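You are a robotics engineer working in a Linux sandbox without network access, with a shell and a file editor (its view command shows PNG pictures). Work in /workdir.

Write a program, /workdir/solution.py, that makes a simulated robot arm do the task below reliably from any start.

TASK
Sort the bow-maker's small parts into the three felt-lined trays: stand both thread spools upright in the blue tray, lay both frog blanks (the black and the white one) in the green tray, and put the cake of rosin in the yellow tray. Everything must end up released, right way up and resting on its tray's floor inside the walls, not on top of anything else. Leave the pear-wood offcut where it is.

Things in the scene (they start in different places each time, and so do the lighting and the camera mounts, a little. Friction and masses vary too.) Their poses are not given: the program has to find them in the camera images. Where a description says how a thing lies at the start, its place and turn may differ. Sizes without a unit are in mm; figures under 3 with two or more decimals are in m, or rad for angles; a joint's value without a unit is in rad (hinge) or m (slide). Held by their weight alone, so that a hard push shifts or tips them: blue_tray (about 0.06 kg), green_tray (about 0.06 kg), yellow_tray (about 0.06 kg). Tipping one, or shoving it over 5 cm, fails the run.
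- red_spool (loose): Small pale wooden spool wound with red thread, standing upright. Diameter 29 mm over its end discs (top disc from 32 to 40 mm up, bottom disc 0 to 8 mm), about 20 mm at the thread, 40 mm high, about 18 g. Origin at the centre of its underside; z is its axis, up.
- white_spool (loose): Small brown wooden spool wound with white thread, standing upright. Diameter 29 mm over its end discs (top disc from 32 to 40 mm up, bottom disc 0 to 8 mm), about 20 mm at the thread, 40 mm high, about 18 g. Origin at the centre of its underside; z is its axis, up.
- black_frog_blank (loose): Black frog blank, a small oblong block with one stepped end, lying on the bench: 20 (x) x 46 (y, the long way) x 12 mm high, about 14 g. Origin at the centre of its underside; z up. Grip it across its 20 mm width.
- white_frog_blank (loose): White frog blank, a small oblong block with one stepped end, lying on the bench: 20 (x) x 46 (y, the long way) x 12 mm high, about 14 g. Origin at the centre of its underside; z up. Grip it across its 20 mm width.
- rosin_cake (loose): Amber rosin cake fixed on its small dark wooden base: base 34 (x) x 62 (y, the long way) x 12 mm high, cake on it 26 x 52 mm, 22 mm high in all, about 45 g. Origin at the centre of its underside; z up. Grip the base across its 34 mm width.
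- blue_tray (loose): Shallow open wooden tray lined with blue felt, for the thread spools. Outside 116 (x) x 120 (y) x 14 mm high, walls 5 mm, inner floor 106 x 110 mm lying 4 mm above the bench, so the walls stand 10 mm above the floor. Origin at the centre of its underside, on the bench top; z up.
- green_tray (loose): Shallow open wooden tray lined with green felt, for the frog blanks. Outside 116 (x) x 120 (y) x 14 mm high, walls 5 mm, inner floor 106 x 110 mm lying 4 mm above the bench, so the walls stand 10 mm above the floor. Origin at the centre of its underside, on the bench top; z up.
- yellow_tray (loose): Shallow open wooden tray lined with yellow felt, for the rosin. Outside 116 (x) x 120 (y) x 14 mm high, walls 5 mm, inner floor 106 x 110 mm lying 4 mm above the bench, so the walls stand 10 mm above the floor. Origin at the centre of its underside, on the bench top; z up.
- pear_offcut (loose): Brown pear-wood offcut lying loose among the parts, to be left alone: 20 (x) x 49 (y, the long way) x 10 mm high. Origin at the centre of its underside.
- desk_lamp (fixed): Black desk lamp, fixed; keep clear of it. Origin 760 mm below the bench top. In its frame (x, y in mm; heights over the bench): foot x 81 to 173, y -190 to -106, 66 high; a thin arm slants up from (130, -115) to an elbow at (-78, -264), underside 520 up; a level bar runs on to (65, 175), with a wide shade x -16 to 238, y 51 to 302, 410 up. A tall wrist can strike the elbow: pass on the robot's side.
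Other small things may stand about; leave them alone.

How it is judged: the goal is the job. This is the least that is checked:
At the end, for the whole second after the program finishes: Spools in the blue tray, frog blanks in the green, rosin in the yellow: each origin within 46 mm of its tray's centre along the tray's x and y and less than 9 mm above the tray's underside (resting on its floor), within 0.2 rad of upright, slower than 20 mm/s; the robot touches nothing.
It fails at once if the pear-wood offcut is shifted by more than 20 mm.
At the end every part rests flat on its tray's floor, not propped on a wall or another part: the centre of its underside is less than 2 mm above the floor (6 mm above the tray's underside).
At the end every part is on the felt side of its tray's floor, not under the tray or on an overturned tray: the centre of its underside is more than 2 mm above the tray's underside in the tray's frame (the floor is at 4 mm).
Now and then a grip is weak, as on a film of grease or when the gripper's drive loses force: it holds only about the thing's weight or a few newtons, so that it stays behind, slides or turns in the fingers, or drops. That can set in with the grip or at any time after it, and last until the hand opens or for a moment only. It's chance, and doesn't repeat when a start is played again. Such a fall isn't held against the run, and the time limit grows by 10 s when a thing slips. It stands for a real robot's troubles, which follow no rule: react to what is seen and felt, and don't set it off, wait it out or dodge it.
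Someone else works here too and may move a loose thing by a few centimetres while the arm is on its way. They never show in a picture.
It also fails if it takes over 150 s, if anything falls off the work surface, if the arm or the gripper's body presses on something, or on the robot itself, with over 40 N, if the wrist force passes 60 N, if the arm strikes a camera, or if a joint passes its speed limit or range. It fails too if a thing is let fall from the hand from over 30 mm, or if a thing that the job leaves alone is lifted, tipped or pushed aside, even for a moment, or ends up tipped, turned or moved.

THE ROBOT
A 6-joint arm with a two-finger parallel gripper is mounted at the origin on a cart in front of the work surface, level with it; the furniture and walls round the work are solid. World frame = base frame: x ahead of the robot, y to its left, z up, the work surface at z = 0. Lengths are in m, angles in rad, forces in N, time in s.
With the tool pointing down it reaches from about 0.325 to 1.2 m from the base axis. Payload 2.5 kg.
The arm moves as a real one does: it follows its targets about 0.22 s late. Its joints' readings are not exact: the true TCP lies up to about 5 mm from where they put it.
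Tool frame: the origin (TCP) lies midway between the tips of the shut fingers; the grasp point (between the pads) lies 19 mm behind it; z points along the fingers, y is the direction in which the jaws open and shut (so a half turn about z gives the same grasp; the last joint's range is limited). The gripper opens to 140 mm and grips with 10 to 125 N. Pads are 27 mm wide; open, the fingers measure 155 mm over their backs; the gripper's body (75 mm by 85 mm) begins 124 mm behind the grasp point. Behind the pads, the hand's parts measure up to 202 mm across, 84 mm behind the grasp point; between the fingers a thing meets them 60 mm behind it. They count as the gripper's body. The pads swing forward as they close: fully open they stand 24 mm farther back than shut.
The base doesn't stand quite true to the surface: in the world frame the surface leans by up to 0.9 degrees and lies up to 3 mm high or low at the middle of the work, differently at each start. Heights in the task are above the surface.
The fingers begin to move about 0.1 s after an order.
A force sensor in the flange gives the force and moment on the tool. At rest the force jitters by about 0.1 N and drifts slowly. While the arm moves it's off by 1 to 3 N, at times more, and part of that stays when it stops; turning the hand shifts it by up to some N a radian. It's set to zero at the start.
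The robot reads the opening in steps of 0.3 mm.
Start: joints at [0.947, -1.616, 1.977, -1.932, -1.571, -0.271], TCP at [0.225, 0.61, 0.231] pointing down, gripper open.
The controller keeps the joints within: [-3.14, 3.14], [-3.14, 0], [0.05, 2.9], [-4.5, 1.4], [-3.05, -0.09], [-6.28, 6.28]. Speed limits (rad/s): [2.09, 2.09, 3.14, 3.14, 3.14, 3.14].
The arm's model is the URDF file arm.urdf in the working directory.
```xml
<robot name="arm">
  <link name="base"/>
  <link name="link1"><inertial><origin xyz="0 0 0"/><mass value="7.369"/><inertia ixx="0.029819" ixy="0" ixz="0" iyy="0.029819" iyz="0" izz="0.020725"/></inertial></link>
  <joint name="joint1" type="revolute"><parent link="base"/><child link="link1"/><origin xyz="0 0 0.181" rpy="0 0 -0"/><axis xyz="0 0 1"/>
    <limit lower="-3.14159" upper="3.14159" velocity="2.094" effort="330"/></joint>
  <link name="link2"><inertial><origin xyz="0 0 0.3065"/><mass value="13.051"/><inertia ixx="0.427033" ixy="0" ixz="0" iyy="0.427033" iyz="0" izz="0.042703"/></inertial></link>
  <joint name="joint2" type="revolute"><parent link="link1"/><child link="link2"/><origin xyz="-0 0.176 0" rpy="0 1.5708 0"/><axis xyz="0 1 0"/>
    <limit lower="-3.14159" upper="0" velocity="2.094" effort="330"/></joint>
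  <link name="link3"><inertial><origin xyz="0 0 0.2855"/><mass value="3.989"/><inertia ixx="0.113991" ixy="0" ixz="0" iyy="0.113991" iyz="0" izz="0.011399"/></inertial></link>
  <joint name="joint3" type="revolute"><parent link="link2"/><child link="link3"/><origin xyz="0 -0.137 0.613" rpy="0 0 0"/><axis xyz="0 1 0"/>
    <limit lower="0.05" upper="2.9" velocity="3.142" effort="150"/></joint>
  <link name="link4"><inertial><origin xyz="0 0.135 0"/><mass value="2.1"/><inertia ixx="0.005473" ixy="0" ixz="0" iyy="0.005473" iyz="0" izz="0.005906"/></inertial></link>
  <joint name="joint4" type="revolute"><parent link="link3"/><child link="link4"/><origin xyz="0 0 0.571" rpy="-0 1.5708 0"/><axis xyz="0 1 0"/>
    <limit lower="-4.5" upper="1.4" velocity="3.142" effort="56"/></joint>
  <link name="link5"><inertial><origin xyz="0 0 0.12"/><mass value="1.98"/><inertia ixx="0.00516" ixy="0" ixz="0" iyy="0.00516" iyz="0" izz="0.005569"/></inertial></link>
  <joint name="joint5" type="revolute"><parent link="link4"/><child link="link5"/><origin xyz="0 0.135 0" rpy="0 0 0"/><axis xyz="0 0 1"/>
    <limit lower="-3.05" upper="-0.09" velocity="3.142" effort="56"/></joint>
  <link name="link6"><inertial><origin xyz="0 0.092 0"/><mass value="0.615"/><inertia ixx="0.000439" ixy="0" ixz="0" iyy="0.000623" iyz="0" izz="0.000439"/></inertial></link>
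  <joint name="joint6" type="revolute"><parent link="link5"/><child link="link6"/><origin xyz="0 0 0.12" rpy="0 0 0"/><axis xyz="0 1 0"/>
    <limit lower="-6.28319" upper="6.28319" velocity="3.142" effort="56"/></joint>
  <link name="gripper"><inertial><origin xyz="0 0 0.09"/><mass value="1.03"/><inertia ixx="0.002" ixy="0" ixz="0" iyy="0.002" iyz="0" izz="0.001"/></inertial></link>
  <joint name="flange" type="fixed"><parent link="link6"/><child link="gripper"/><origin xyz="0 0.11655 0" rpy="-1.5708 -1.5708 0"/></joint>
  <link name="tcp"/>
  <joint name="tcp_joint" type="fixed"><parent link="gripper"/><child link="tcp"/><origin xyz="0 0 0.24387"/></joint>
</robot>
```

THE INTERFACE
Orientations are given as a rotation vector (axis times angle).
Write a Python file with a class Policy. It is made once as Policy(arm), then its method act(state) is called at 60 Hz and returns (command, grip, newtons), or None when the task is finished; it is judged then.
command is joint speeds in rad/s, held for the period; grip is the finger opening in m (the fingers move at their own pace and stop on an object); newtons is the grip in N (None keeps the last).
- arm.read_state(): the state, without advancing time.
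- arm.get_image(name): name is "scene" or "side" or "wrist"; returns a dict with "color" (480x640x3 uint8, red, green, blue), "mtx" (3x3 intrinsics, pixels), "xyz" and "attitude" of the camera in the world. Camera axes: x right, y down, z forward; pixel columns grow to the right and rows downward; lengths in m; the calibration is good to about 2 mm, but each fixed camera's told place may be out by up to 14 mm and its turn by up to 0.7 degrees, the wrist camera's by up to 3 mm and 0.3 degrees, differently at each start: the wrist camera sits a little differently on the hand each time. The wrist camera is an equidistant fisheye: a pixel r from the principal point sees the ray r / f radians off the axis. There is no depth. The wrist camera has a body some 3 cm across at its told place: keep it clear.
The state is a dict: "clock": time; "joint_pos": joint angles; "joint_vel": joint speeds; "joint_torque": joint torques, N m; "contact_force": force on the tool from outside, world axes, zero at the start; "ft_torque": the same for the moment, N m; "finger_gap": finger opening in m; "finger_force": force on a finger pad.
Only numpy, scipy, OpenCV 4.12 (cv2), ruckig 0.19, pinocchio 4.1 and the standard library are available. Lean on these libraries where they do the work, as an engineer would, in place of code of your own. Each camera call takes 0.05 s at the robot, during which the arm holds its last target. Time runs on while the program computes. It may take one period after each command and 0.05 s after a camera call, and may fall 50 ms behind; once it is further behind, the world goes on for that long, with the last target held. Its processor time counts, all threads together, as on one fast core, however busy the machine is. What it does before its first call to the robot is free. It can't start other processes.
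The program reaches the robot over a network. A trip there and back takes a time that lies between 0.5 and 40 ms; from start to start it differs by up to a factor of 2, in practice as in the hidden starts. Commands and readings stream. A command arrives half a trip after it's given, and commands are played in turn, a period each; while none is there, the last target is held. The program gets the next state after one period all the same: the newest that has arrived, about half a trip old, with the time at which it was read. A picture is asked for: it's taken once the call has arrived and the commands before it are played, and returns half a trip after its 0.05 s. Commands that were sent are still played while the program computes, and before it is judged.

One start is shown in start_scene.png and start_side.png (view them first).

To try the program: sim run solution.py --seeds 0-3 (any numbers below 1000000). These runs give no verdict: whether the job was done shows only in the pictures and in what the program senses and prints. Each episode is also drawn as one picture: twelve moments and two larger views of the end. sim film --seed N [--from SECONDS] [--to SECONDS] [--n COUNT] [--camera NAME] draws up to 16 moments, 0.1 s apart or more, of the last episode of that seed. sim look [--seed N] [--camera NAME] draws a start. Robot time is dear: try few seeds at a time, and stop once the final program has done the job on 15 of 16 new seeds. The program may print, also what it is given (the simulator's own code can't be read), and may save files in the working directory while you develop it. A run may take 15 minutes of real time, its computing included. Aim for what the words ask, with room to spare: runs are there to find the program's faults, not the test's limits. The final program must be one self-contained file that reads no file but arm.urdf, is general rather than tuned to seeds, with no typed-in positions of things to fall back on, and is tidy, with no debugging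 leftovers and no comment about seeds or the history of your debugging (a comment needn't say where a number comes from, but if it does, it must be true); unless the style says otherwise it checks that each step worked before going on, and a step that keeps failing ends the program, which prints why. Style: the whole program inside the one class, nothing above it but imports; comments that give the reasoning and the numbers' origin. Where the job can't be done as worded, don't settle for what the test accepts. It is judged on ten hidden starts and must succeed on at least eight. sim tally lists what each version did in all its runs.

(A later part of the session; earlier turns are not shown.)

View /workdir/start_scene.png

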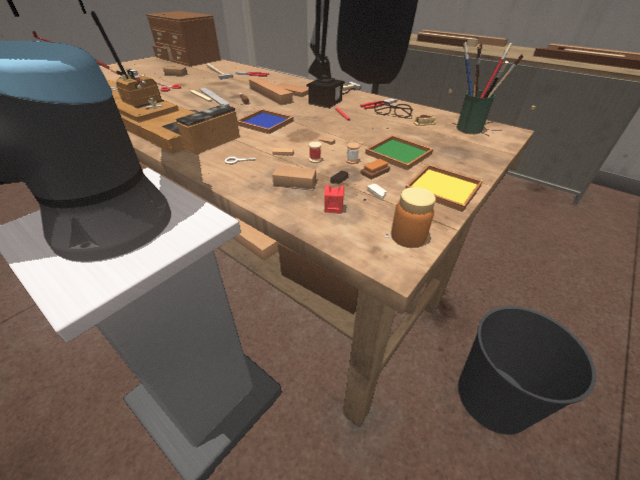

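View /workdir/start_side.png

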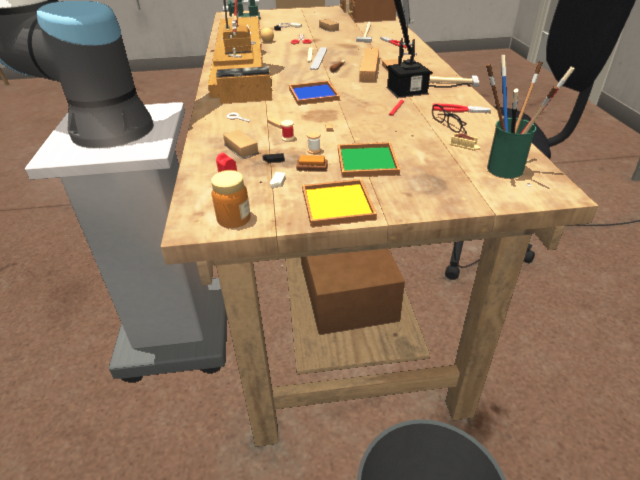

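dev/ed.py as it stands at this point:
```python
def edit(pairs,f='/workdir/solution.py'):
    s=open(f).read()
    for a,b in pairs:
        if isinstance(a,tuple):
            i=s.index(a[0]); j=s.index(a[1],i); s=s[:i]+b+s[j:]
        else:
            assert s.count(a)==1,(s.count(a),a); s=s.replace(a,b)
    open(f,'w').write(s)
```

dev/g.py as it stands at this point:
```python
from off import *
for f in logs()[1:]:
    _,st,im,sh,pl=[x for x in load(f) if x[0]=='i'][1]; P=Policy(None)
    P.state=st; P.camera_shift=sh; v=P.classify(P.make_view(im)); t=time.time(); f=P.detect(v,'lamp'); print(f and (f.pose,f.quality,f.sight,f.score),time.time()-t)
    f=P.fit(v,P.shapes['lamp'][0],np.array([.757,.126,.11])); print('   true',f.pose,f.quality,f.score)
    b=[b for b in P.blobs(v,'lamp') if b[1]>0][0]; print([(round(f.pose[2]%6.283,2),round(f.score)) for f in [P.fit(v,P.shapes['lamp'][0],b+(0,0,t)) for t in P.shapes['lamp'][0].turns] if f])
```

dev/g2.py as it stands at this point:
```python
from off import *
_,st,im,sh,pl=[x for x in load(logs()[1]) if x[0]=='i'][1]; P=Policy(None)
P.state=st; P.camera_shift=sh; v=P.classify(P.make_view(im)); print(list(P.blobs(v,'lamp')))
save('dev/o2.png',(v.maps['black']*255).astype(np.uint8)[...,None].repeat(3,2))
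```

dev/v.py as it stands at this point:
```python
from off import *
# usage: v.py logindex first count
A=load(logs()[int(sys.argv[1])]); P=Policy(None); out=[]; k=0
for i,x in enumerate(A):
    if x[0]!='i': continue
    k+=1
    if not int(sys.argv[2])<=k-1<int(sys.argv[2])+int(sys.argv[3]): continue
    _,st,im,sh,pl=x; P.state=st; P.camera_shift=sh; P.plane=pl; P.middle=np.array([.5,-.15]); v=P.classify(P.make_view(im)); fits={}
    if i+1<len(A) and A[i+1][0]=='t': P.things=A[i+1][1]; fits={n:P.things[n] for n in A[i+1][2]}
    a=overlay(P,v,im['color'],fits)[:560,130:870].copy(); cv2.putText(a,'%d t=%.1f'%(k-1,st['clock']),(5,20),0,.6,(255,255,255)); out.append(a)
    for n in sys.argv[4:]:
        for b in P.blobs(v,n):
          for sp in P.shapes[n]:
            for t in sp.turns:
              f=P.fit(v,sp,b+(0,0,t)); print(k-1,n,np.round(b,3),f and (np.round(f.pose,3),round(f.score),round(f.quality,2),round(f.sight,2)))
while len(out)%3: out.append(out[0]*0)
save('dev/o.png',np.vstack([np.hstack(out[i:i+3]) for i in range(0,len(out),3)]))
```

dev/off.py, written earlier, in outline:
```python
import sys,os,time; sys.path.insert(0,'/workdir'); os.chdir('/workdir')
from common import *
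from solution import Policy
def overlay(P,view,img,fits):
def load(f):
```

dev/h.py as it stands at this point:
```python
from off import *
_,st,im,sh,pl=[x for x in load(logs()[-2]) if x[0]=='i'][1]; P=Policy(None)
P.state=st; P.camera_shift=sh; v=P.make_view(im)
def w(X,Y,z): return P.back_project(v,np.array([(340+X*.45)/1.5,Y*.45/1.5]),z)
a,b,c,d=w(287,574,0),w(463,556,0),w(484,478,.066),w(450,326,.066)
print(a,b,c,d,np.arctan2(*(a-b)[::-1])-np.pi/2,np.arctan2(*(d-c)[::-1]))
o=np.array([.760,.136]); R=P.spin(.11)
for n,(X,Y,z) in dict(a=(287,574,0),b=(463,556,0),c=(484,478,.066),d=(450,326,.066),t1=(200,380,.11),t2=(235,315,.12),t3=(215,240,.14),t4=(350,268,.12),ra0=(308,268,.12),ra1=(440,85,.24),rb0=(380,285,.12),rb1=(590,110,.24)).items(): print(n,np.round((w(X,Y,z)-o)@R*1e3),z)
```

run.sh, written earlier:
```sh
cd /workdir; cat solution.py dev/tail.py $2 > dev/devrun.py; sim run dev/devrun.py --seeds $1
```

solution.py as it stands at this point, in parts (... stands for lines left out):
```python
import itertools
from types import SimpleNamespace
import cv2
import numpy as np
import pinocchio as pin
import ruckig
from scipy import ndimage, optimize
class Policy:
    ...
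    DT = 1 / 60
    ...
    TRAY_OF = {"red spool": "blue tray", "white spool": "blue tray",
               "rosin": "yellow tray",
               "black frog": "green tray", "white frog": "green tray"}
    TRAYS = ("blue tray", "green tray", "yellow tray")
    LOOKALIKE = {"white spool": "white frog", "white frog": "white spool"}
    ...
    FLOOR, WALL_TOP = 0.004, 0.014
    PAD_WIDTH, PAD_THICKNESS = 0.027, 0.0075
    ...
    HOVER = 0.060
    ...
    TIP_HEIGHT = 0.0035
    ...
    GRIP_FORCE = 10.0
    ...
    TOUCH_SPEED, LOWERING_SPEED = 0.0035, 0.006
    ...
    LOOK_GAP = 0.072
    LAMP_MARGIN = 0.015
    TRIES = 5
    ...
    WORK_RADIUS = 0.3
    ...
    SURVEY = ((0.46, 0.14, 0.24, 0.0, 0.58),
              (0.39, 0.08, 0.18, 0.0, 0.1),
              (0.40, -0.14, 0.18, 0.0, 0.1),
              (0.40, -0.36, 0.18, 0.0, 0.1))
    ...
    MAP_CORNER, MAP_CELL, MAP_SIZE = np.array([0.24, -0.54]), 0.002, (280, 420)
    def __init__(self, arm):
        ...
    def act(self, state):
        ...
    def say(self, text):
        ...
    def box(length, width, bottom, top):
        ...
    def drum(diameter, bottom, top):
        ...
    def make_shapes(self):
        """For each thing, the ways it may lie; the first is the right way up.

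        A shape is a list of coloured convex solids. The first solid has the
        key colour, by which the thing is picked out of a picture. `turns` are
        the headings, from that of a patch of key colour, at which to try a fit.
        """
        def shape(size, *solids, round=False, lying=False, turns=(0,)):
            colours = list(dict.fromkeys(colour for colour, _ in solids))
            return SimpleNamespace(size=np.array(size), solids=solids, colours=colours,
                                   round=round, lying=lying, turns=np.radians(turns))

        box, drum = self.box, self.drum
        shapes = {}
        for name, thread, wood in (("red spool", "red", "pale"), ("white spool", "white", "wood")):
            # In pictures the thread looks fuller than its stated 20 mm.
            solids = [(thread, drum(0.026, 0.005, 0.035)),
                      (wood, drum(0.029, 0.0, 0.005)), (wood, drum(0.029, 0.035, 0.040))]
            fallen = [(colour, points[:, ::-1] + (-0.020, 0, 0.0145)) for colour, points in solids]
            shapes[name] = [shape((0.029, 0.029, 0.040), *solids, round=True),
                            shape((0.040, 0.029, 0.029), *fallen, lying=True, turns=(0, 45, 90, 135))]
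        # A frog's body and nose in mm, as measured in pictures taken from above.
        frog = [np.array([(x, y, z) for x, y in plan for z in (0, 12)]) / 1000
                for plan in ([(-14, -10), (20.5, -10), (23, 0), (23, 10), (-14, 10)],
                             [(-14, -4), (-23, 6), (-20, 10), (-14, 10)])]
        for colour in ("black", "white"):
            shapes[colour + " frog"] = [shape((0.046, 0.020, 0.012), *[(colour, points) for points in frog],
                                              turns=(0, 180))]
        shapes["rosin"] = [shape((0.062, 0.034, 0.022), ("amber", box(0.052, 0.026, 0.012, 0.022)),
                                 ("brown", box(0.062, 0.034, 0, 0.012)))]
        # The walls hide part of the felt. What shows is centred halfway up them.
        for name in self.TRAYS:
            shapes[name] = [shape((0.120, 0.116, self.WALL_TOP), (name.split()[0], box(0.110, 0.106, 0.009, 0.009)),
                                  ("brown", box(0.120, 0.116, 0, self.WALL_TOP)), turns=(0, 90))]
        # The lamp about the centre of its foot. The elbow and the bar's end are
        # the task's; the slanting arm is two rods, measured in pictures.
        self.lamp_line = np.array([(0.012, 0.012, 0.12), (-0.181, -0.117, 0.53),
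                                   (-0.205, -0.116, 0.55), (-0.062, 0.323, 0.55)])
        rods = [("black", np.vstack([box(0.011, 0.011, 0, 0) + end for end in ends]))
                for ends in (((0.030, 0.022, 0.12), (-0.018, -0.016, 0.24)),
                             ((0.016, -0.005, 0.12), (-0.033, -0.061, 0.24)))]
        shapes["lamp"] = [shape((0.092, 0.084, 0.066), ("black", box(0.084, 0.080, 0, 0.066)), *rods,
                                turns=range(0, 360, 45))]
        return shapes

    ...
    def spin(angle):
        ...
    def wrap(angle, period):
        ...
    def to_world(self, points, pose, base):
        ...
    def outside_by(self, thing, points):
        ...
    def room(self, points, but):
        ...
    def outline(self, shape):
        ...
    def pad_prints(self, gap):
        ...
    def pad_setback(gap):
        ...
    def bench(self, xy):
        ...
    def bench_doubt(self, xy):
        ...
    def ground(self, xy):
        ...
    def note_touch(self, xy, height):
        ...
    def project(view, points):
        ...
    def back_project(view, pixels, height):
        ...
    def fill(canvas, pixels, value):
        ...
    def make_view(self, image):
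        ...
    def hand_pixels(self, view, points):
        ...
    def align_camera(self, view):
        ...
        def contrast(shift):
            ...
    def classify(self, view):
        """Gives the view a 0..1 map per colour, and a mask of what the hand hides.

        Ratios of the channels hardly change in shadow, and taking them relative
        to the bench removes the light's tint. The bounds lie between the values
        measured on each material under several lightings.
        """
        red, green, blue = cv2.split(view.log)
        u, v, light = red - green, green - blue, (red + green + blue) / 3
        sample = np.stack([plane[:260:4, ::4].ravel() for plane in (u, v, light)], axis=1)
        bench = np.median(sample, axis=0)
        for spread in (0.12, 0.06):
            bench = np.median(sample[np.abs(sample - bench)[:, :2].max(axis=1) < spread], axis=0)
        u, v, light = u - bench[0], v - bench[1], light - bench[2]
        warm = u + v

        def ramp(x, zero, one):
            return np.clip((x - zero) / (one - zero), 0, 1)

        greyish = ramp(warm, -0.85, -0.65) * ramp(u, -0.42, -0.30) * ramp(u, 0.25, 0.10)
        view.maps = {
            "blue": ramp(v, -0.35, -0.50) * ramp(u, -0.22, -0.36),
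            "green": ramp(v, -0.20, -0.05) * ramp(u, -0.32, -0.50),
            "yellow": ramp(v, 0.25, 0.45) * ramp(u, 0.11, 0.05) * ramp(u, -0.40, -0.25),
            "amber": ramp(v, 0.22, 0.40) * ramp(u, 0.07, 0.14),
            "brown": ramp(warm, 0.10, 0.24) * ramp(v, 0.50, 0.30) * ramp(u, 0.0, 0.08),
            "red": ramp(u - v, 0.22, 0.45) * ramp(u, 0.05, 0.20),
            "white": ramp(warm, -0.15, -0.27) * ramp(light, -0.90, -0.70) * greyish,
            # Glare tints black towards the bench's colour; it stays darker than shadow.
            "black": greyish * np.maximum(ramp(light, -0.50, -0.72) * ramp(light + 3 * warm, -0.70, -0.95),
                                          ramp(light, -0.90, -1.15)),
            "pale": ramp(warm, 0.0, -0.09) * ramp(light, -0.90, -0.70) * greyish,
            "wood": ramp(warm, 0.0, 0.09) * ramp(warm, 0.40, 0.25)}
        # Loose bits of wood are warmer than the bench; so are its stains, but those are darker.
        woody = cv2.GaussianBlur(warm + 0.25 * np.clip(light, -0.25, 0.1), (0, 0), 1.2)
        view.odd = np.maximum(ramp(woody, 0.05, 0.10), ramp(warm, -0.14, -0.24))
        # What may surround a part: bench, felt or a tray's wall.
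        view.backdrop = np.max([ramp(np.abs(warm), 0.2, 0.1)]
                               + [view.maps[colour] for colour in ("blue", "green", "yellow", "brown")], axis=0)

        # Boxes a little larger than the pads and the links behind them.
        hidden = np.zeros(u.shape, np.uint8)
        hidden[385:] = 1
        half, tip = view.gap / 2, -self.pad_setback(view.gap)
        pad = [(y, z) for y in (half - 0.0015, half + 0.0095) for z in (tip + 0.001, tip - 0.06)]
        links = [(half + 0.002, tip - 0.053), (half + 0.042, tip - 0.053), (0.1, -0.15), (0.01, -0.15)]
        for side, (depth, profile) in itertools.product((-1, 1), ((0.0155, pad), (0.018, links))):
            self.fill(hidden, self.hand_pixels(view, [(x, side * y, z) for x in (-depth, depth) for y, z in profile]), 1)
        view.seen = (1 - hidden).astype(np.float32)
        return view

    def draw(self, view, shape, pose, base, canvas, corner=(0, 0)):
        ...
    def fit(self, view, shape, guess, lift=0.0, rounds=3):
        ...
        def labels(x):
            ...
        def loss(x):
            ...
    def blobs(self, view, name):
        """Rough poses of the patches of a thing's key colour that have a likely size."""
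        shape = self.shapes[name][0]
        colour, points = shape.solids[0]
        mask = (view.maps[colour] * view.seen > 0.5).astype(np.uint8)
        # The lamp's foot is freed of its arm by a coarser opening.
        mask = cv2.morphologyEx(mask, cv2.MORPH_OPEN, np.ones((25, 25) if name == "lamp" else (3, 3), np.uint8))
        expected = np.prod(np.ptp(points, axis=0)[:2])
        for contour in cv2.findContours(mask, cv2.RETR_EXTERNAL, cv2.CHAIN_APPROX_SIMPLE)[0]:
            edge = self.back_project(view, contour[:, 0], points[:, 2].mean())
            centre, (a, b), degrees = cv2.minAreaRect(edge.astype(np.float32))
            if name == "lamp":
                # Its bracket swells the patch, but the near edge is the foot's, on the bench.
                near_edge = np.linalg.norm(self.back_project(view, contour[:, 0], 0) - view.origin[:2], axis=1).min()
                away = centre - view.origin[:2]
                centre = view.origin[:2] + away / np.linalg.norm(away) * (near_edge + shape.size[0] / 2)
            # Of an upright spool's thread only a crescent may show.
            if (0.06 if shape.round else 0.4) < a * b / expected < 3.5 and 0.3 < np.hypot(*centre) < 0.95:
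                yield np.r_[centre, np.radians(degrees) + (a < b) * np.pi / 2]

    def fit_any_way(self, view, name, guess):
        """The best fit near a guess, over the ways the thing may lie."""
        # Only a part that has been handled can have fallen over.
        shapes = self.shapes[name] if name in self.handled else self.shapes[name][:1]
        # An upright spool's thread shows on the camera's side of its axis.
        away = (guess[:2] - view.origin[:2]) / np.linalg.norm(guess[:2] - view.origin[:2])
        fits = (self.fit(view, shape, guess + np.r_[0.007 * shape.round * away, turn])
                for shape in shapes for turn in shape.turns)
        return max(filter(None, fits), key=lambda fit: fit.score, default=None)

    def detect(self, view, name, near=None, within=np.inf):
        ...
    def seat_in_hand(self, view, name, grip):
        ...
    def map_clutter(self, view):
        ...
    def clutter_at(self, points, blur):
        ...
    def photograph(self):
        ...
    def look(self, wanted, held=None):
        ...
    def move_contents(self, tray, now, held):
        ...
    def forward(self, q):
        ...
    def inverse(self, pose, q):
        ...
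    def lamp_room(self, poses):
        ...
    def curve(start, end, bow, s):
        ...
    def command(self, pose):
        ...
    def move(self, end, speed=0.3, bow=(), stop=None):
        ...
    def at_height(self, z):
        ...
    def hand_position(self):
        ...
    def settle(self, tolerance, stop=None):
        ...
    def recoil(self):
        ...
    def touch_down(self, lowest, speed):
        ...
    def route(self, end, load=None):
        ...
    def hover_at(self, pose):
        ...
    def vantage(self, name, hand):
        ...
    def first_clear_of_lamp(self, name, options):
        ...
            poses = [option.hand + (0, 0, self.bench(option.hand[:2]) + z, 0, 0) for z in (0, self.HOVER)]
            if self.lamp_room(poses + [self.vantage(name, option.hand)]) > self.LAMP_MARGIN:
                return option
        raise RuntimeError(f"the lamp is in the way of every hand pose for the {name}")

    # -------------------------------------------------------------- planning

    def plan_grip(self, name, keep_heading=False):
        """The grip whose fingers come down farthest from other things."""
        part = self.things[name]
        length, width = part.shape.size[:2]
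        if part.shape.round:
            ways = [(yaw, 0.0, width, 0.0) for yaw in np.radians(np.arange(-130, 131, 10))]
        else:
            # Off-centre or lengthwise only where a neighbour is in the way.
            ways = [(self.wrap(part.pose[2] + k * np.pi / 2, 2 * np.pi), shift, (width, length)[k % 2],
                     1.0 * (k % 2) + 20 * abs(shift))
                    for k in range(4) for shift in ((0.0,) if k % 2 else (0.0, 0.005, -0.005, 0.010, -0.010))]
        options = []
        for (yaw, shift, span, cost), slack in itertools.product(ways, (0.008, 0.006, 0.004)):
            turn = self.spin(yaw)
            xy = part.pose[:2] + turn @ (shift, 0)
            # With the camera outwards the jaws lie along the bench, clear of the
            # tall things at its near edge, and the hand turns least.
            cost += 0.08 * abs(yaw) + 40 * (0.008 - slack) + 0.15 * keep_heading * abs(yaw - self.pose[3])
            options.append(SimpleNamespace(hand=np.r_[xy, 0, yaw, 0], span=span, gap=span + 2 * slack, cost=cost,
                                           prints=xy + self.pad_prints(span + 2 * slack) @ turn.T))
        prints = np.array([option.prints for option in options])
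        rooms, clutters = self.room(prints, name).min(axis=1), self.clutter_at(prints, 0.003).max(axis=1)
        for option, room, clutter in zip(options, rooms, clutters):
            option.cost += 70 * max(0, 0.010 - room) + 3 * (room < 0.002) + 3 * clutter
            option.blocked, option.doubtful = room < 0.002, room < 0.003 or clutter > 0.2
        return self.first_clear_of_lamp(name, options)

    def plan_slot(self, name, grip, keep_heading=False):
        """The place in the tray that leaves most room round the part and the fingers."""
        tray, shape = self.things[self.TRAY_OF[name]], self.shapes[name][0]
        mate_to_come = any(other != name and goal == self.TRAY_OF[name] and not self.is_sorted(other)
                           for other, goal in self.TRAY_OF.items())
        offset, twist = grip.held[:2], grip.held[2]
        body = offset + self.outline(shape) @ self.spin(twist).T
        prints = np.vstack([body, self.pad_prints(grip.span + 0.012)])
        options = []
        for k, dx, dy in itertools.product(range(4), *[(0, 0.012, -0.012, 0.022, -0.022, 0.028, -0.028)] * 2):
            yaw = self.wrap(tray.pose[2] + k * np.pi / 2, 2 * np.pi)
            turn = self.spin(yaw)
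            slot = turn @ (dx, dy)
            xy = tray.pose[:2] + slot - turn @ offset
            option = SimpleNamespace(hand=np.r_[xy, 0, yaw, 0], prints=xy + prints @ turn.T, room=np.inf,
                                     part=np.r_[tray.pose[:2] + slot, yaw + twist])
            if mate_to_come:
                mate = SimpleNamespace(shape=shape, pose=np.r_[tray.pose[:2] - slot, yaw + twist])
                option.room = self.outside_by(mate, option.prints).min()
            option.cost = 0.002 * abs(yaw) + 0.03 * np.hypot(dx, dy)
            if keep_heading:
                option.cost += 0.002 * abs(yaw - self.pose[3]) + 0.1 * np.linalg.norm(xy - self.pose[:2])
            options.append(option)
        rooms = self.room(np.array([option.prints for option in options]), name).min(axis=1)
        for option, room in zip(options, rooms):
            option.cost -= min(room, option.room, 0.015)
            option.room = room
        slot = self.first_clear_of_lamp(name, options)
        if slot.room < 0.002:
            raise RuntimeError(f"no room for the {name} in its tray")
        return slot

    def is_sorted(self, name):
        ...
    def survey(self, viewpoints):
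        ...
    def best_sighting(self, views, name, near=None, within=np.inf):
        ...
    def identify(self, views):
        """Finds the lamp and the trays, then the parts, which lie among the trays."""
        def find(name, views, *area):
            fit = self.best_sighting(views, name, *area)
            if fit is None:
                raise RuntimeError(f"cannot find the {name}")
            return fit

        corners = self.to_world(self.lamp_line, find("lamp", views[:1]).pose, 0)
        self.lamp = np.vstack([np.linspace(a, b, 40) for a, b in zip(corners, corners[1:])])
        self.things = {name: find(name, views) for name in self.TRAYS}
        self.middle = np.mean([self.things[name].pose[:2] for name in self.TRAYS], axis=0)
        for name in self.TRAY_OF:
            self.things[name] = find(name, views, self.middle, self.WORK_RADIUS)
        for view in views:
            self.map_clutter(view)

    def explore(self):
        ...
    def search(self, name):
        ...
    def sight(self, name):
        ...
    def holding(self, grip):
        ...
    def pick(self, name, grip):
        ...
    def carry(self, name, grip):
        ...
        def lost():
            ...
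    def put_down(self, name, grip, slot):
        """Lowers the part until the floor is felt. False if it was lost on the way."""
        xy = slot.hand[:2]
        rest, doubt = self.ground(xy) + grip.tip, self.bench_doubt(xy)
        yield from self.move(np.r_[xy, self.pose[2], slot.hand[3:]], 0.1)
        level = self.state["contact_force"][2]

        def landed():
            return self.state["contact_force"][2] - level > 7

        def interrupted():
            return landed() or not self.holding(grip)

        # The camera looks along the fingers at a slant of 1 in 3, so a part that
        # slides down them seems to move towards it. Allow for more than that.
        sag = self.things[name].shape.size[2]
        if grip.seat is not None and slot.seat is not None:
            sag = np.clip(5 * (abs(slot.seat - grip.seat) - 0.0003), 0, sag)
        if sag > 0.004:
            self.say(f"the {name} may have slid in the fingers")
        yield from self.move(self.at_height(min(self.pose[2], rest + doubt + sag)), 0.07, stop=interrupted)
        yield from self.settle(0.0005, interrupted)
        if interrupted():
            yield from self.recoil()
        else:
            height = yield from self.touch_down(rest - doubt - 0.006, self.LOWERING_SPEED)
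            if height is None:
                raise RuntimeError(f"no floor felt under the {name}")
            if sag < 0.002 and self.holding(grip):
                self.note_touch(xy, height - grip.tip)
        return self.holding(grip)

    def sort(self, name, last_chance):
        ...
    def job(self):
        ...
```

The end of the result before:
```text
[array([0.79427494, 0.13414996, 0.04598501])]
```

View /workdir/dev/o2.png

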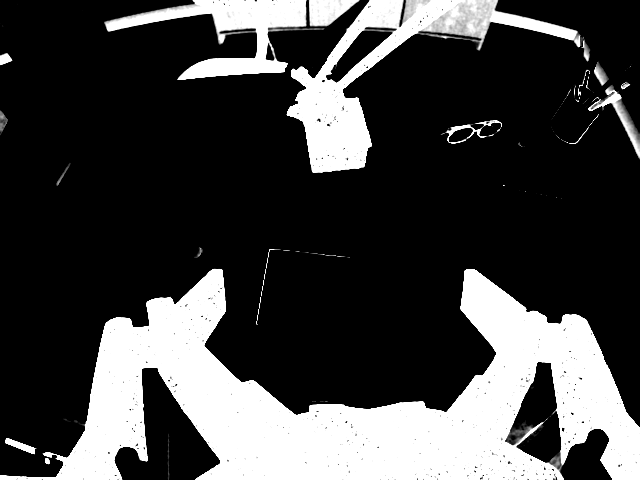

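```bash
cd /workdir; cat > dev/e7.py <<'E'
from ed import edit
edit([
("""        # Loose bits of wood are warmer""","""        view.maps["black"] = cv2.medianBlur(view.maps["black"], 5)
        # Loose bits of wood are warmer"""),
("""        # The lamp's foot is freed of its arm by a coarser opening.
        mask = cv2.morphologyEx(mask, cv2.MORPH_OPEN, np.ones((25, 25) if name == "lamp" else (3, 3), np.uint8))
""","""        mask = cv2.morphologyEx(mask, cv2.MORPH_OPEN, np.ones((3, 3), np.uint8))
        if name == "lamp":
            # A wide median strips the rods from the foot.
            mask = cv2.medianBlur(mask, 35)
"""),
])
E
cd dev; python3 e7.py; cd ..; python3 dev/g.py | grep -v '^\[';  time sh dev/run.sh 4-5
```

```text
(array([0.75822511, 0.12691372, 6.44025252]), np.float64(0.6740555504180896), np.float64(1.0), np.float64(5623.61376953125)) 0.6269958019256592
   true [0.75825985 0.12685731 0.15662748] 0.6741775458087116 5623.966796875
(array([0.75624127, 0.13015162, 6.43124856]), np.float64(0.6976766138168546), np.float64(1.0), np.float64(5026.36669921875)) 0.8405487537384033
   true [0.75603374 0.1299912  0.16766429] 0.691300790003384 5003.4384765625
(array([0.75624127, 0.13015162, 6.43124856]), np.float64(0.6976766138168546), np.float64(1.0), np.float64(5026.36669921875)) 0.878591775894165
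   true [0.75603374 0.1299912  0.16766429] 0.691300790003384 5003.4384765625
(array([0.75624127, 0.13015162, 6.43124856]), np.float64(0.6976766138168546), np.float64(1.0), np.float64(5026.36669921875)) 0.8242311477661133
   true [0.75603374 0.1299912  0.16766429] 0.691300790003384 5003.4384765625
seed 4: ran (77.51 s, 1.04 s of it while the program computed)
  peaks (forces smoothed over 0.04 s; joint_speed as a share of its limit): {'wrist_N': 19.44, 'joint_speed': 0.51}
  printed:
    dev/log/1799218815920.pkl
       7.2 s     cam [-0.8 -0.5 -1. ] lamp [598. -13. 530.] blue tray(545 175 q0.92) green tray(659 -292 q0.86) yellow tray(463 -394 q0.96) red spool(476 5 q0.93) white spool(529 -202 q0.83) rosin(404 -139 q0.95) black frog(493 -135 q0.91) white frog(491 -261 q0.96)
      10.8 s     look red spool(478 -2 99 q0.75 s1.00)
      10.8 s     pick red spool yaw 0 gap 45 cost 0.04 doubtful False
      15.3 s     touch 2.1 doubt 10.2
      16.3 s     gap 26.9 F 9.8
      19.0 s     look blue tray(547 172 84 q0.61 s0.57)
      19.0 s     seat 0.8 -> 0.9 room 16.5
      22.2 s     touch -1.8 doubt 4.7
      23.9 s     look red spool(570 170 91 q0.81 s1.00)
      23.9 s  the red spool is in its tray
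      26.3 s     look white spool(524 -199 75 q0.77 s1.00)
      26.3 s     pick white spool yaw -20 gap 45 cost 0.06 doubtful False
      29.9 s     touch -0.4 doubt 3.9
      30.9 s     gap 26.9 F 9.8
      34.6 s     look blue tray(544 173 174 q0.67 s0.78)
      34.6 s     seat 0.2 -> -0.3 room 18.5
      37.2 s     touch 0.0 doubt 1.9
      38.9 s     look white spool(522 175 90 q0.72 s1.00)
      38.9 s  the white spool is in its tray
      40.9 s     look rosin(403 -140 166 q0.91 s1.00)
      40.9 s     pick rosin yaw -14 gap 50 cost 0.02 doubtful False
      43.4 s     touch 0.4 doubt 2.5
      44.4 s     gap 33.2 F 12.9
      47.3 s     look yellow tray(463 -395 91 q0.54 s0.68)
      47.3 s     seat -0.4 -> 1.2 room 22.0
      47.6 s  the rosin may have slid in the fingers
      51.7 s     look rosin(464 -395 -0 q0.92 s1.00)
      51.7 s  the rosin is in its tray
      53.7 s     look black frog(495 -138 94 q0.93 s1.00)
      53.7 s     pick black frog yaw -86 gap 36 cost 0.12 doubtful False
      56.0 s     touch 0.1 doubt 1.5
      56.9 s     gap 19.0 F 13.4
      59.9 s     look green tray(652 -291 175 q0.79 s0.60)
      59.9 s     seat 0.3 -> -0.4 room 7.5
      63.8 s     look black frog(653 -269 180 q0.61 s1.00)
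      63.8 s  the black frog is in its tray
      65.4 s     look white frog(491 -264 67 q0.90 s1.00)
      65.4 s     pick white frog yaw 67 gap 36 cost 0.09 doubtful False
      67.9 s     touch -0.1 doubt 1.7
      68.9 s     gap 19.0 F 13.3
      71.7 s     look green tray(652 -292 175 q0.70 s0.59)
      71.7 s     seat -1.3 -> 0.2 room 7.5
      72.1 s  the white frog may have slid in the fingers
      76.0 s     look white frog(651 -314 355 q0.98 s1.00)
      76.0 s  the white frog is in its tray
      76.0 s  all five parts are in their trays
seed 5: ran (8.65 s)
  peaks (forces smoothed over 0.04 s; joint_speed as a share of its limit): {'wrist_N': 1.86, 'joint_speed': 0.42}
  printed:
    dev/log/1799218816192.pkl
       7.2 s  giving up: cannot find the lamp
seed 4 drawn, picture: /workdir/pics/film_16_4.png
seed 5 drawn, picture: /workdir/pics/film_16_5.png
2 run

real	5m24.239s
user	0m0.059s
sys	0m0.033s
```

```bash
cd /workdir; sed -i 's/logs()\[1\]/logs()[-1]/' dev/g2.py; echo "save('dev/o2.png',np.hstack([im['color'],(v.maps['black']*255).astype(np.uint8)[...,None].repeat(3,2)]))" >> dev/g2.py; python3 dev/g2.py; python3 dev/v.py -1 1 1 lamp | tail -8; python3 dev/v.py -2 14 12
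```

View /workdir/dev/o2.png

View /workdir/dev/o.png

View /workdir/pics/film_16_4.png

```text
[]
```

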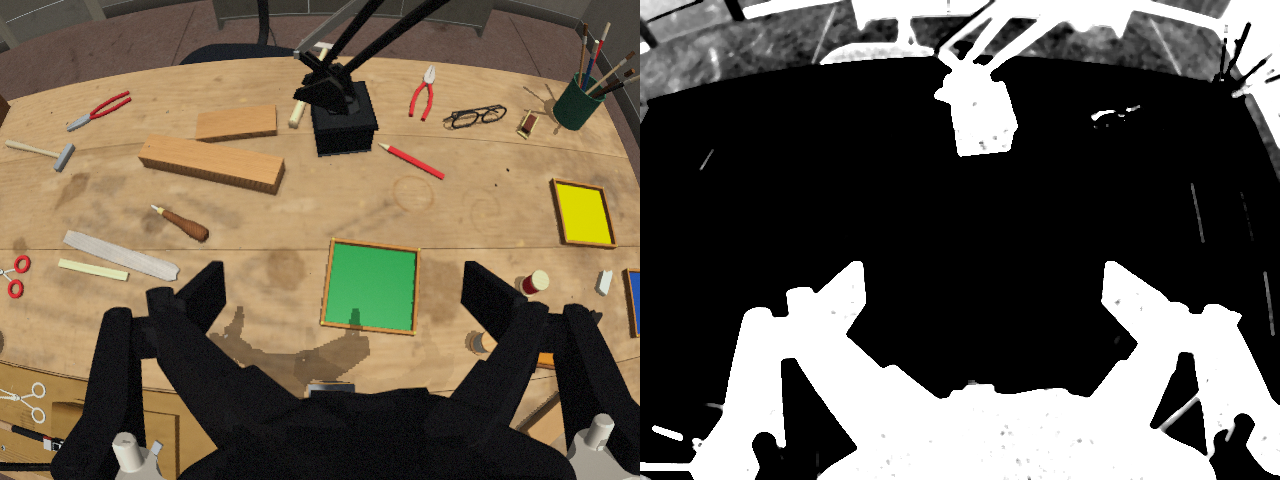

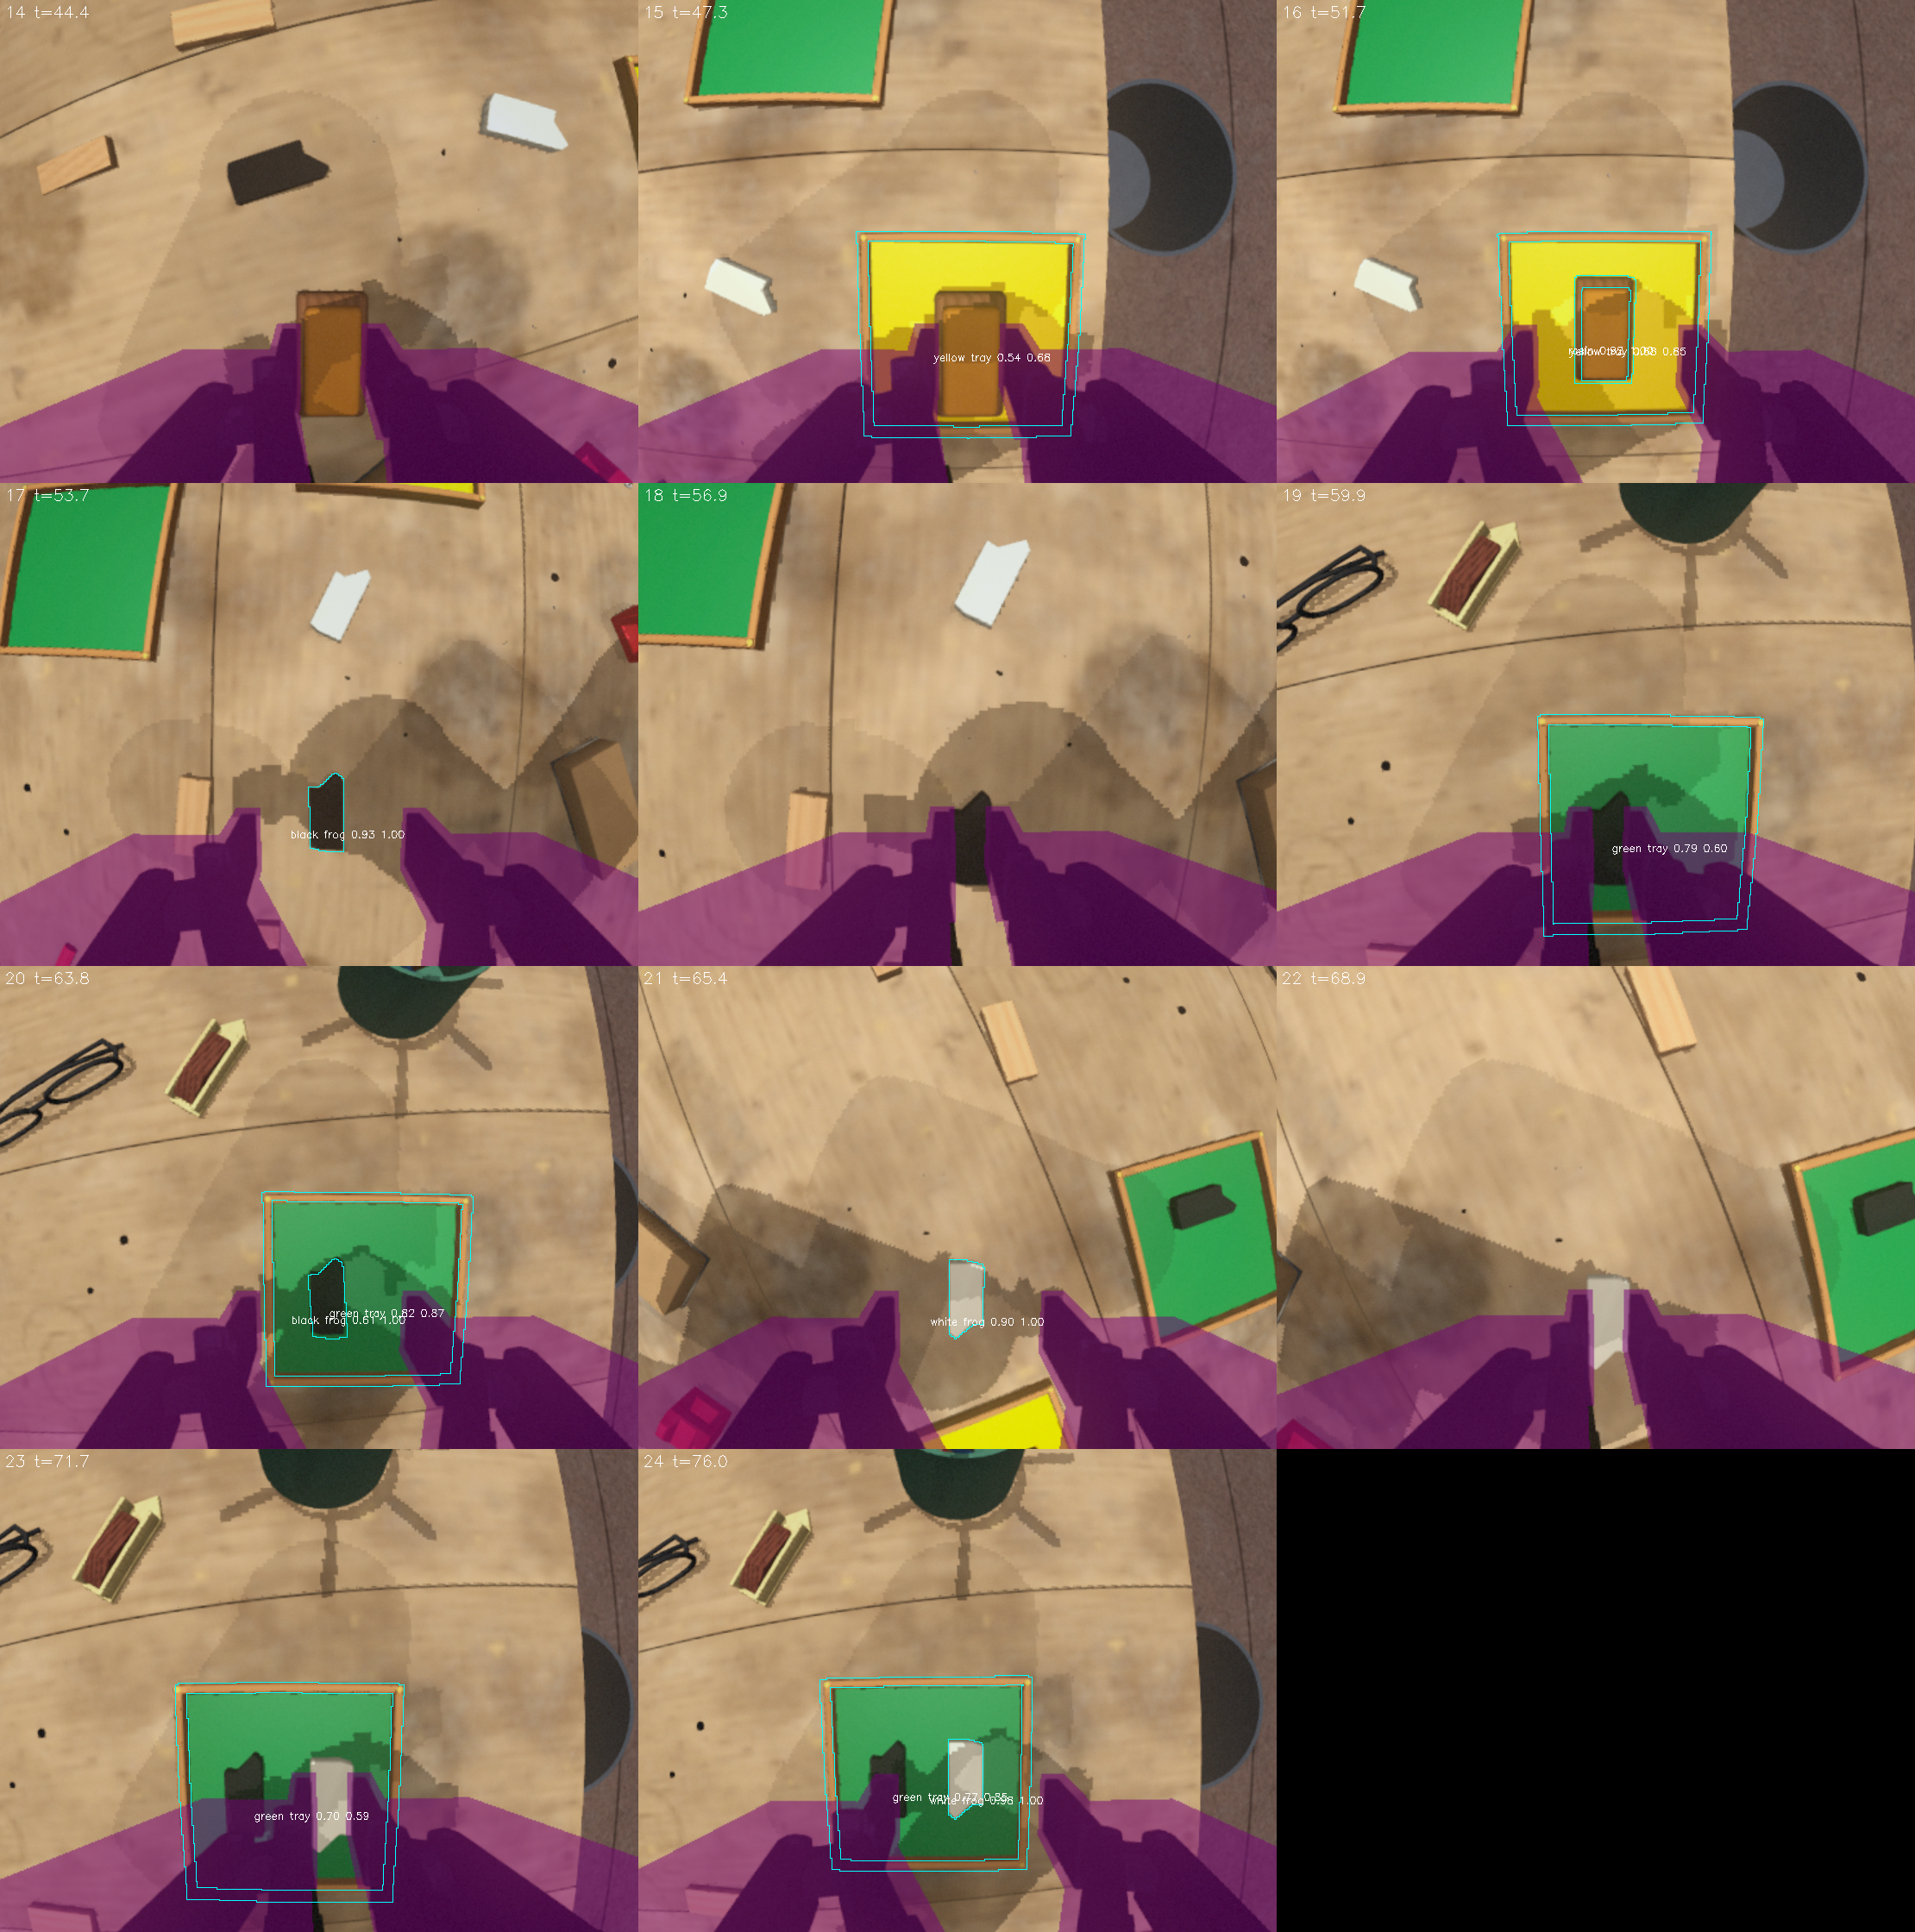

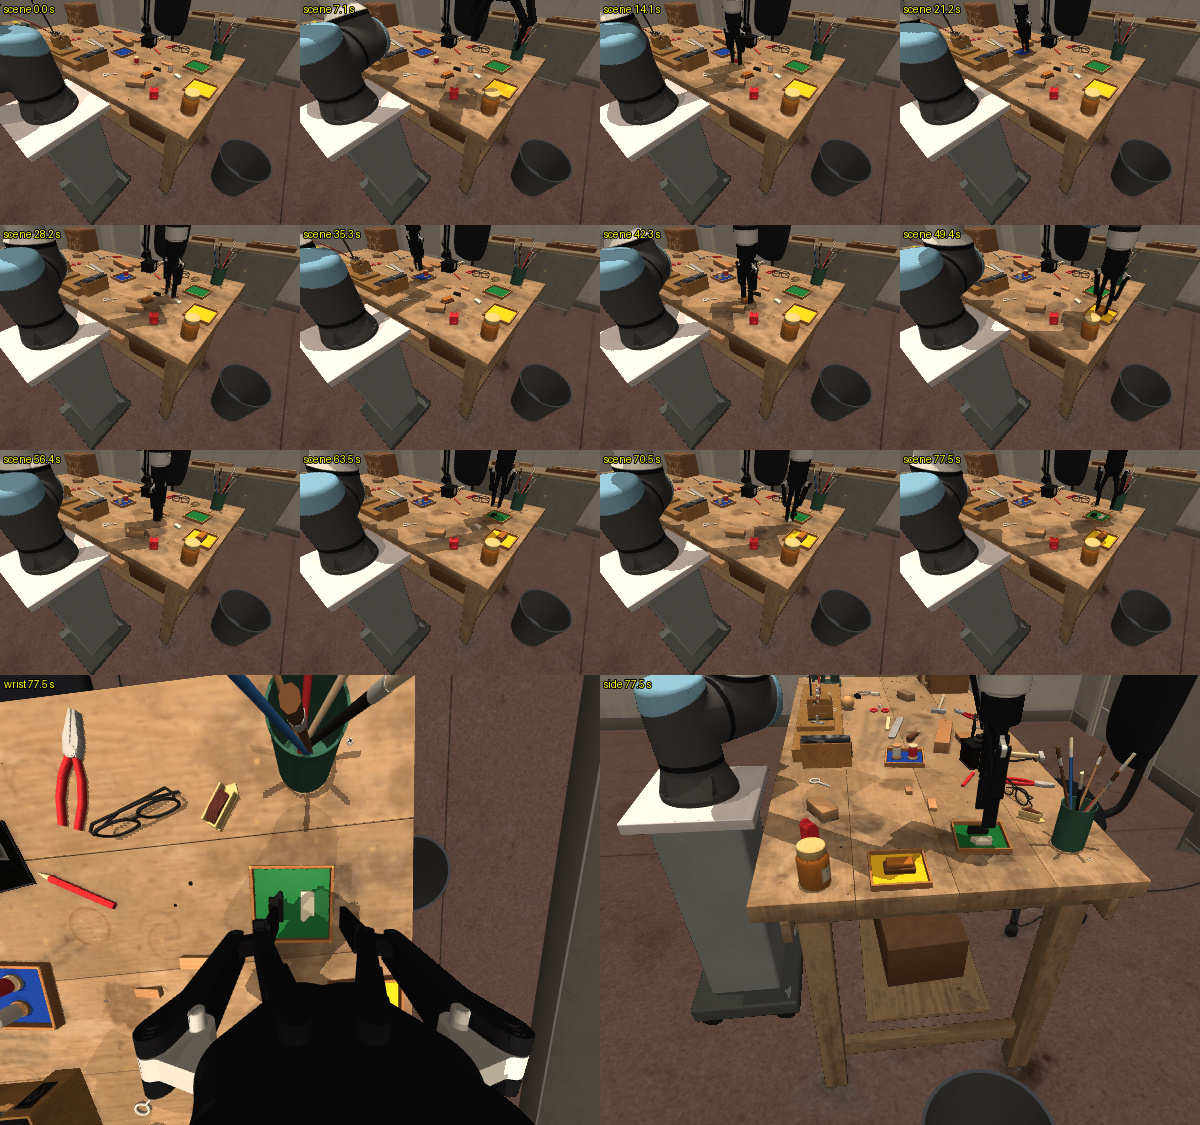

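```bash
cd /workdir; cat > dev/h.py <<'E'
from off import *
st,d=pickle.load(open(sorted(glob.glob('dev/p0_*.pkl'))[0],'rb'))
L=[x[2] for x in load(logs()[1]) if x[0]=='i']
def tri(obs):
    A=np.zeros((3,3)); b=np.zeros(3)
    for im,u,v,f in obs:
        r=ray(im,u,v,f); r/=np.linalg.norm(r); M=np.eye(3)-np.outer(r,r); A+=M; b+=M@im['xyz']
    p=np.linalg.solve(A,b); return np.round(p*1e3),[np.round(np.linalg.norm(proj(im,p,f)-(u,v)),1) for im,u,v,f in obs]
k=1/1.5
side=[(1243,795),(1281,772),(1372,790),(1455,812),(1310,865)]
w=[(1004-0,0)]
v3=[(110,1110),(103,1058),(168,1018),(237,998),(260,1055),(208,1118)]
for s in side:
    r=[tri([(d['side'],s[0]/2.5,(s[1]-650)/2.5,0),(L[3],a*k,(b-720)*k,1)]) for a,b in v3]
    print(s,sorted(r,key=lambda x:sum(x[1]))[:2])
A=[x for x in load(logs()[-2]) if x[0]=='i']; _,st,im,sh,pl=A[20]; P=Policy(None); P.state=st; v=P.classify(P.make_view(im)); 
for (x,y) in [(303,235),(303,255),(303,270),(330,250),(285,270),(330,270)]:
    l=v.log[y,x]; print(im['color'][y,x],l[0]-l[1]-.18,l[1]-l[2]-.28,l.mean()-np.median(v.log[:260]),v.maps['black'][y,x],v.maps['green'][y,x])
E
python3 dev/h.py
```

```text
(1243, 795) [(array([ 787., -296.,  187.]), [np.float64(2.9), np.float64(4.2)]), (array([ 848., -206.,  158.]), [np.float64(6.3), np.float64(8.1)])]
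(1281, 772) [(array([ 734., -448.,  257.]), [np.float64(0.7), np.float64(1.3)]), (array([ 849., -227.,  176.]), [np.float64(2.2), np.float64(2.9)])]
(1372, 790) [(array([ 799., -441.,  241.]), [np.float64(0.1), np.float64(0.1)]), (array([ 913., -257.,  169.]), [np.float64(0.3), np.float64(0.4)])]
(1455, 812) [(array([ 940., -324.,  176.]), [np.float64(0.0), np.float64(0.0)]), (array([1031., -159.,  100.]), [np.float64(13.5), np.float64(13.5)])]
(1310, 865) [(array([ 815., -362.,  161.]), [np.float64(2.1), np.float64(2.8)]), (array([1081.,  106.,  -52.]), [np.float64(4.0), np.float64(4.0)])]
[ 62 158  85] -1.0284474 0.29629776 -0.29735136 0.0 1.0
[ 45 101  54] -0.9244632 0.3083708 -0.7012706 0.0 1.0
[44 98 50] -0.9643828 0.33655903 -0.74108076 0.0 1.0
[29 36 27] -0.2938928 -0.037700206 -1.160773 1.0 0.0
[110  86  64] 0.019945443 0.0048992336 -0.5082097 0.0 0.0
[34 37 30] -0.23892397 -0.08173254 -1.2124331 1.0 0.0
```

```bash
cd /workdir; cat > dev/e8.py <<'E'
from ed import edit
edit([
("""            "black": greyish * np.maximum(ramp(light, -0.50, -0.72) * ramp(light + 3 * warm, -0.70, -0.95),
                                          ramp(light, -0.90, -1.15)),""",
"""            "black": cv2.medianBlur(np.maximum(ramp(light, -0.50, -0.72) * ramp(light + 3 * warm, -0.70, -0.95),
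                                               ramp(light, -0.90, -1.15))
                                    * ramp(u, -0.70, -0.50) * ramp(v, -0.80, -0.60) * ramp(u, 0.25, 0.10), 5),
            # Only the lamp's rods are this dark beyond the bench, where the floor is dim.
            "darkest": ramp(light, 0.6 * darkest, 0.85 * darkest),"""),
("""        view.maps["black"] = cv2.medianBlur(view.maps["black"], 5)\n""",""),
("        warm = u + v\n","        warm = u + v\n        darkest = min(np.percentile(light[:260:4, ::4], 2), -0.5)\n"),
('rods = [("black",','rods = [("darkest",'),
("turns=range(0, 360, 45)","turns=(-45, -15, 15, 45)"),
("""        if name == "lamp":
            # A wide median strips the rods from the foot.
            mask = cv2.medianBlur(mask, 35)
""",""),
(("""            if name == "lamp":
                # Its bracket""","            # Of an upright spool's thread"),""),
("    def fit_any_way(",'''    def find_lamp(self, view):
        """Fits the lamp to each big black patch on the bench, its elbow towards the robot."""
        shape, elbow = self.shapes["lamp"][0], self.lamp_line[2]
        pixels = np.moveaxis(np.indices(view.seen.shape)[::-1], 0, -1)
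        ranges = np.linalg.norm(self.back_project(view, pixels, 0) - view.origin[:2], axis=-1)
        # The floor shows beyond about 0.5 m; a wide median strips off thin things.
        mask = cv2.medianBlur(((view.maps["black"] * view.seen > 0.5) & (ranges < 0.45)).astype(np.uint8), 25)
        count, labels, stats, centres = cv2.connectedComponentsWithStats(mask)
        fits = []
        for i in range(1, count):
            if stats[i, cv2.CC_STAT_AREA] > 800:
                # The patch's near edge is the foot's, and lies on the bench.
                away = self.back_project(view, centres[i], 0) - view.origin[:2]
                xy = view.origin[:2] + away / np.linalg.norm(away) * (ranges[labels == i].min() + shape.size[0] / 2)
                heading = np.arctan2(-xy[1], -xy[0]) - np.arctan2(elbow[1], elbow[0])
                fits.append(self.fit_any_way(view, "lamp", np.r_[xy, heading]))
        return max((fit for fit in fits if fit and fit.quality > 0.4), key=lambda fit: fit.score, default=None)

    def fit_any_way('''),
(("        def find(name, views, *area):","        self.middle = np.mean"),'''        def find(name, *area):
            fit = self.best_sighting(views, name, *area)
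            if fit is None:
                raise RuntimeError(f"cannot find the {name}")
            return fit

        lamp = self.find_lamp(views[0])
        if lamp is None:
            raise RuntimeError("cannot find the lamp")
        corners = self.to_world(self.lamp_line, lamp.pose, 0)
        self.lamp = np.vstack([np.linspace(a, b, 40) for a, b in zip(corners, corners[1:])])
        self.things = {name: find(name) for name in self.TRAYS}
'''),
("find(name, views, self.middle","find(name, self.middle"),
("    def plan_grip(",'''    def usual_yaw(self, xy):
        """The heading to prefer. Either has the jaws along the bench, clear of the
        tall things at its near edge. At the far side of the work the camera
        is turned inwards, away from the tall things that stand behind."""
        return -np.pi if xy[0] > self.middle[0] + 0.09 else 0.0

    def plan_grip('''),
("""        length, width = part.shape.size[:2]
""","""        length, width = part.shape.size[:2]
        usual = self.usual_yaw(part.pose)
"""),
("ways = [(yaw, 0.0, width, 0.0) for yaw","ways = [(usual + yaw, 0.0, width, 0.0) for yaw"),
("(self.wrap(part.pose[2] + k * np.pi / 2, 2 * np.pi), shift,","(usual + self.wrap(part.pose[2] + k * np.pi / 2 - usual, 2 * np.pi), shift,"),
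(("            # With the camera outwards"," + 40 * (0.008"),"            cost += 0.08 * abs(yaw - usual)"),
("            yaw = self.wrap(tray.pose[2] + k * np.pi / 2, 2 * np.pi)","            yaw = usual + self.wrap(tray.pose[2] + k * np.pi / 2 - usual, 2 * np.pi)"),
("        offset, twist = grip.held[:2], grip.held[2]\n","        offset, twist, usual = grip.held[:2], grip.held[2], self.usual_yaw(tray.pose)\n"),
("option.cost = 0.002 * abs(yaw) +","option.cost = 0.004 * abs(yaw - usual) +"),
("option.cost += 0.002 * abs(yaw - self.pose[3])","option.cost += 0.005 * abs(yaw - self.pose[3])"),
("        if sag > 0.004:\n","        if sag > 0.01:\n"),
])
E
cd dev; python3 e8.py; cd ..; cat > dev/g.py <<'E'
from off import *
for f in logs()[1:]:
    _,st,im,sh,pl=[x for x in load(f) if x[0]=='i'][1]; P=Policy(None)
    P.state=st; P.camera_shift=sh; v=P.classify(P.make_view(im)); t=time.time(); f=P.find_lamp(v); print(f and (f.pose,f.quality,f.sight,f.score),time.time()-t)
E
python3 dev/g.py
```

```text
(array([0.75806857, 0.12705326, 0.15776204]), np.float64(0.6127961937503461), np.float64(1.0), np.float64(4893.6298828125)) 0.44145846366882324
(array([0.75592532, 0.12994645, 0.16189044]), np.float64(0.6461142428906161), np.float64(1.0), np.float64(4833.6708984375)) 0.38149452209472656
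(array([0.75592532, 0.12994645, 0.16189044]), np.float64(0.6461142428906161), np.float64(1.0), np.float64(4833.6708984375)) 0.311856746673584
(array([0.75592532, 0.12994645, 0.16189044]), np.float64(0.6461142428906161), np.float64(1.0), np.float64(4833.6708984375)) 0.30617761611938477
(array([0.75856175, 0.13068788, 0.17444955]), np.float64(0.5079614137078977), np.float64(1.0), np.float64(5312.88671875)) 0.3688967227935791
(array([0.75814403, 0.12751506, 0.14789909]), np.float64(0.4080535622536871), np.float64(1.0), np.float64(4934.7431640625)) 0.42476963996887207
```

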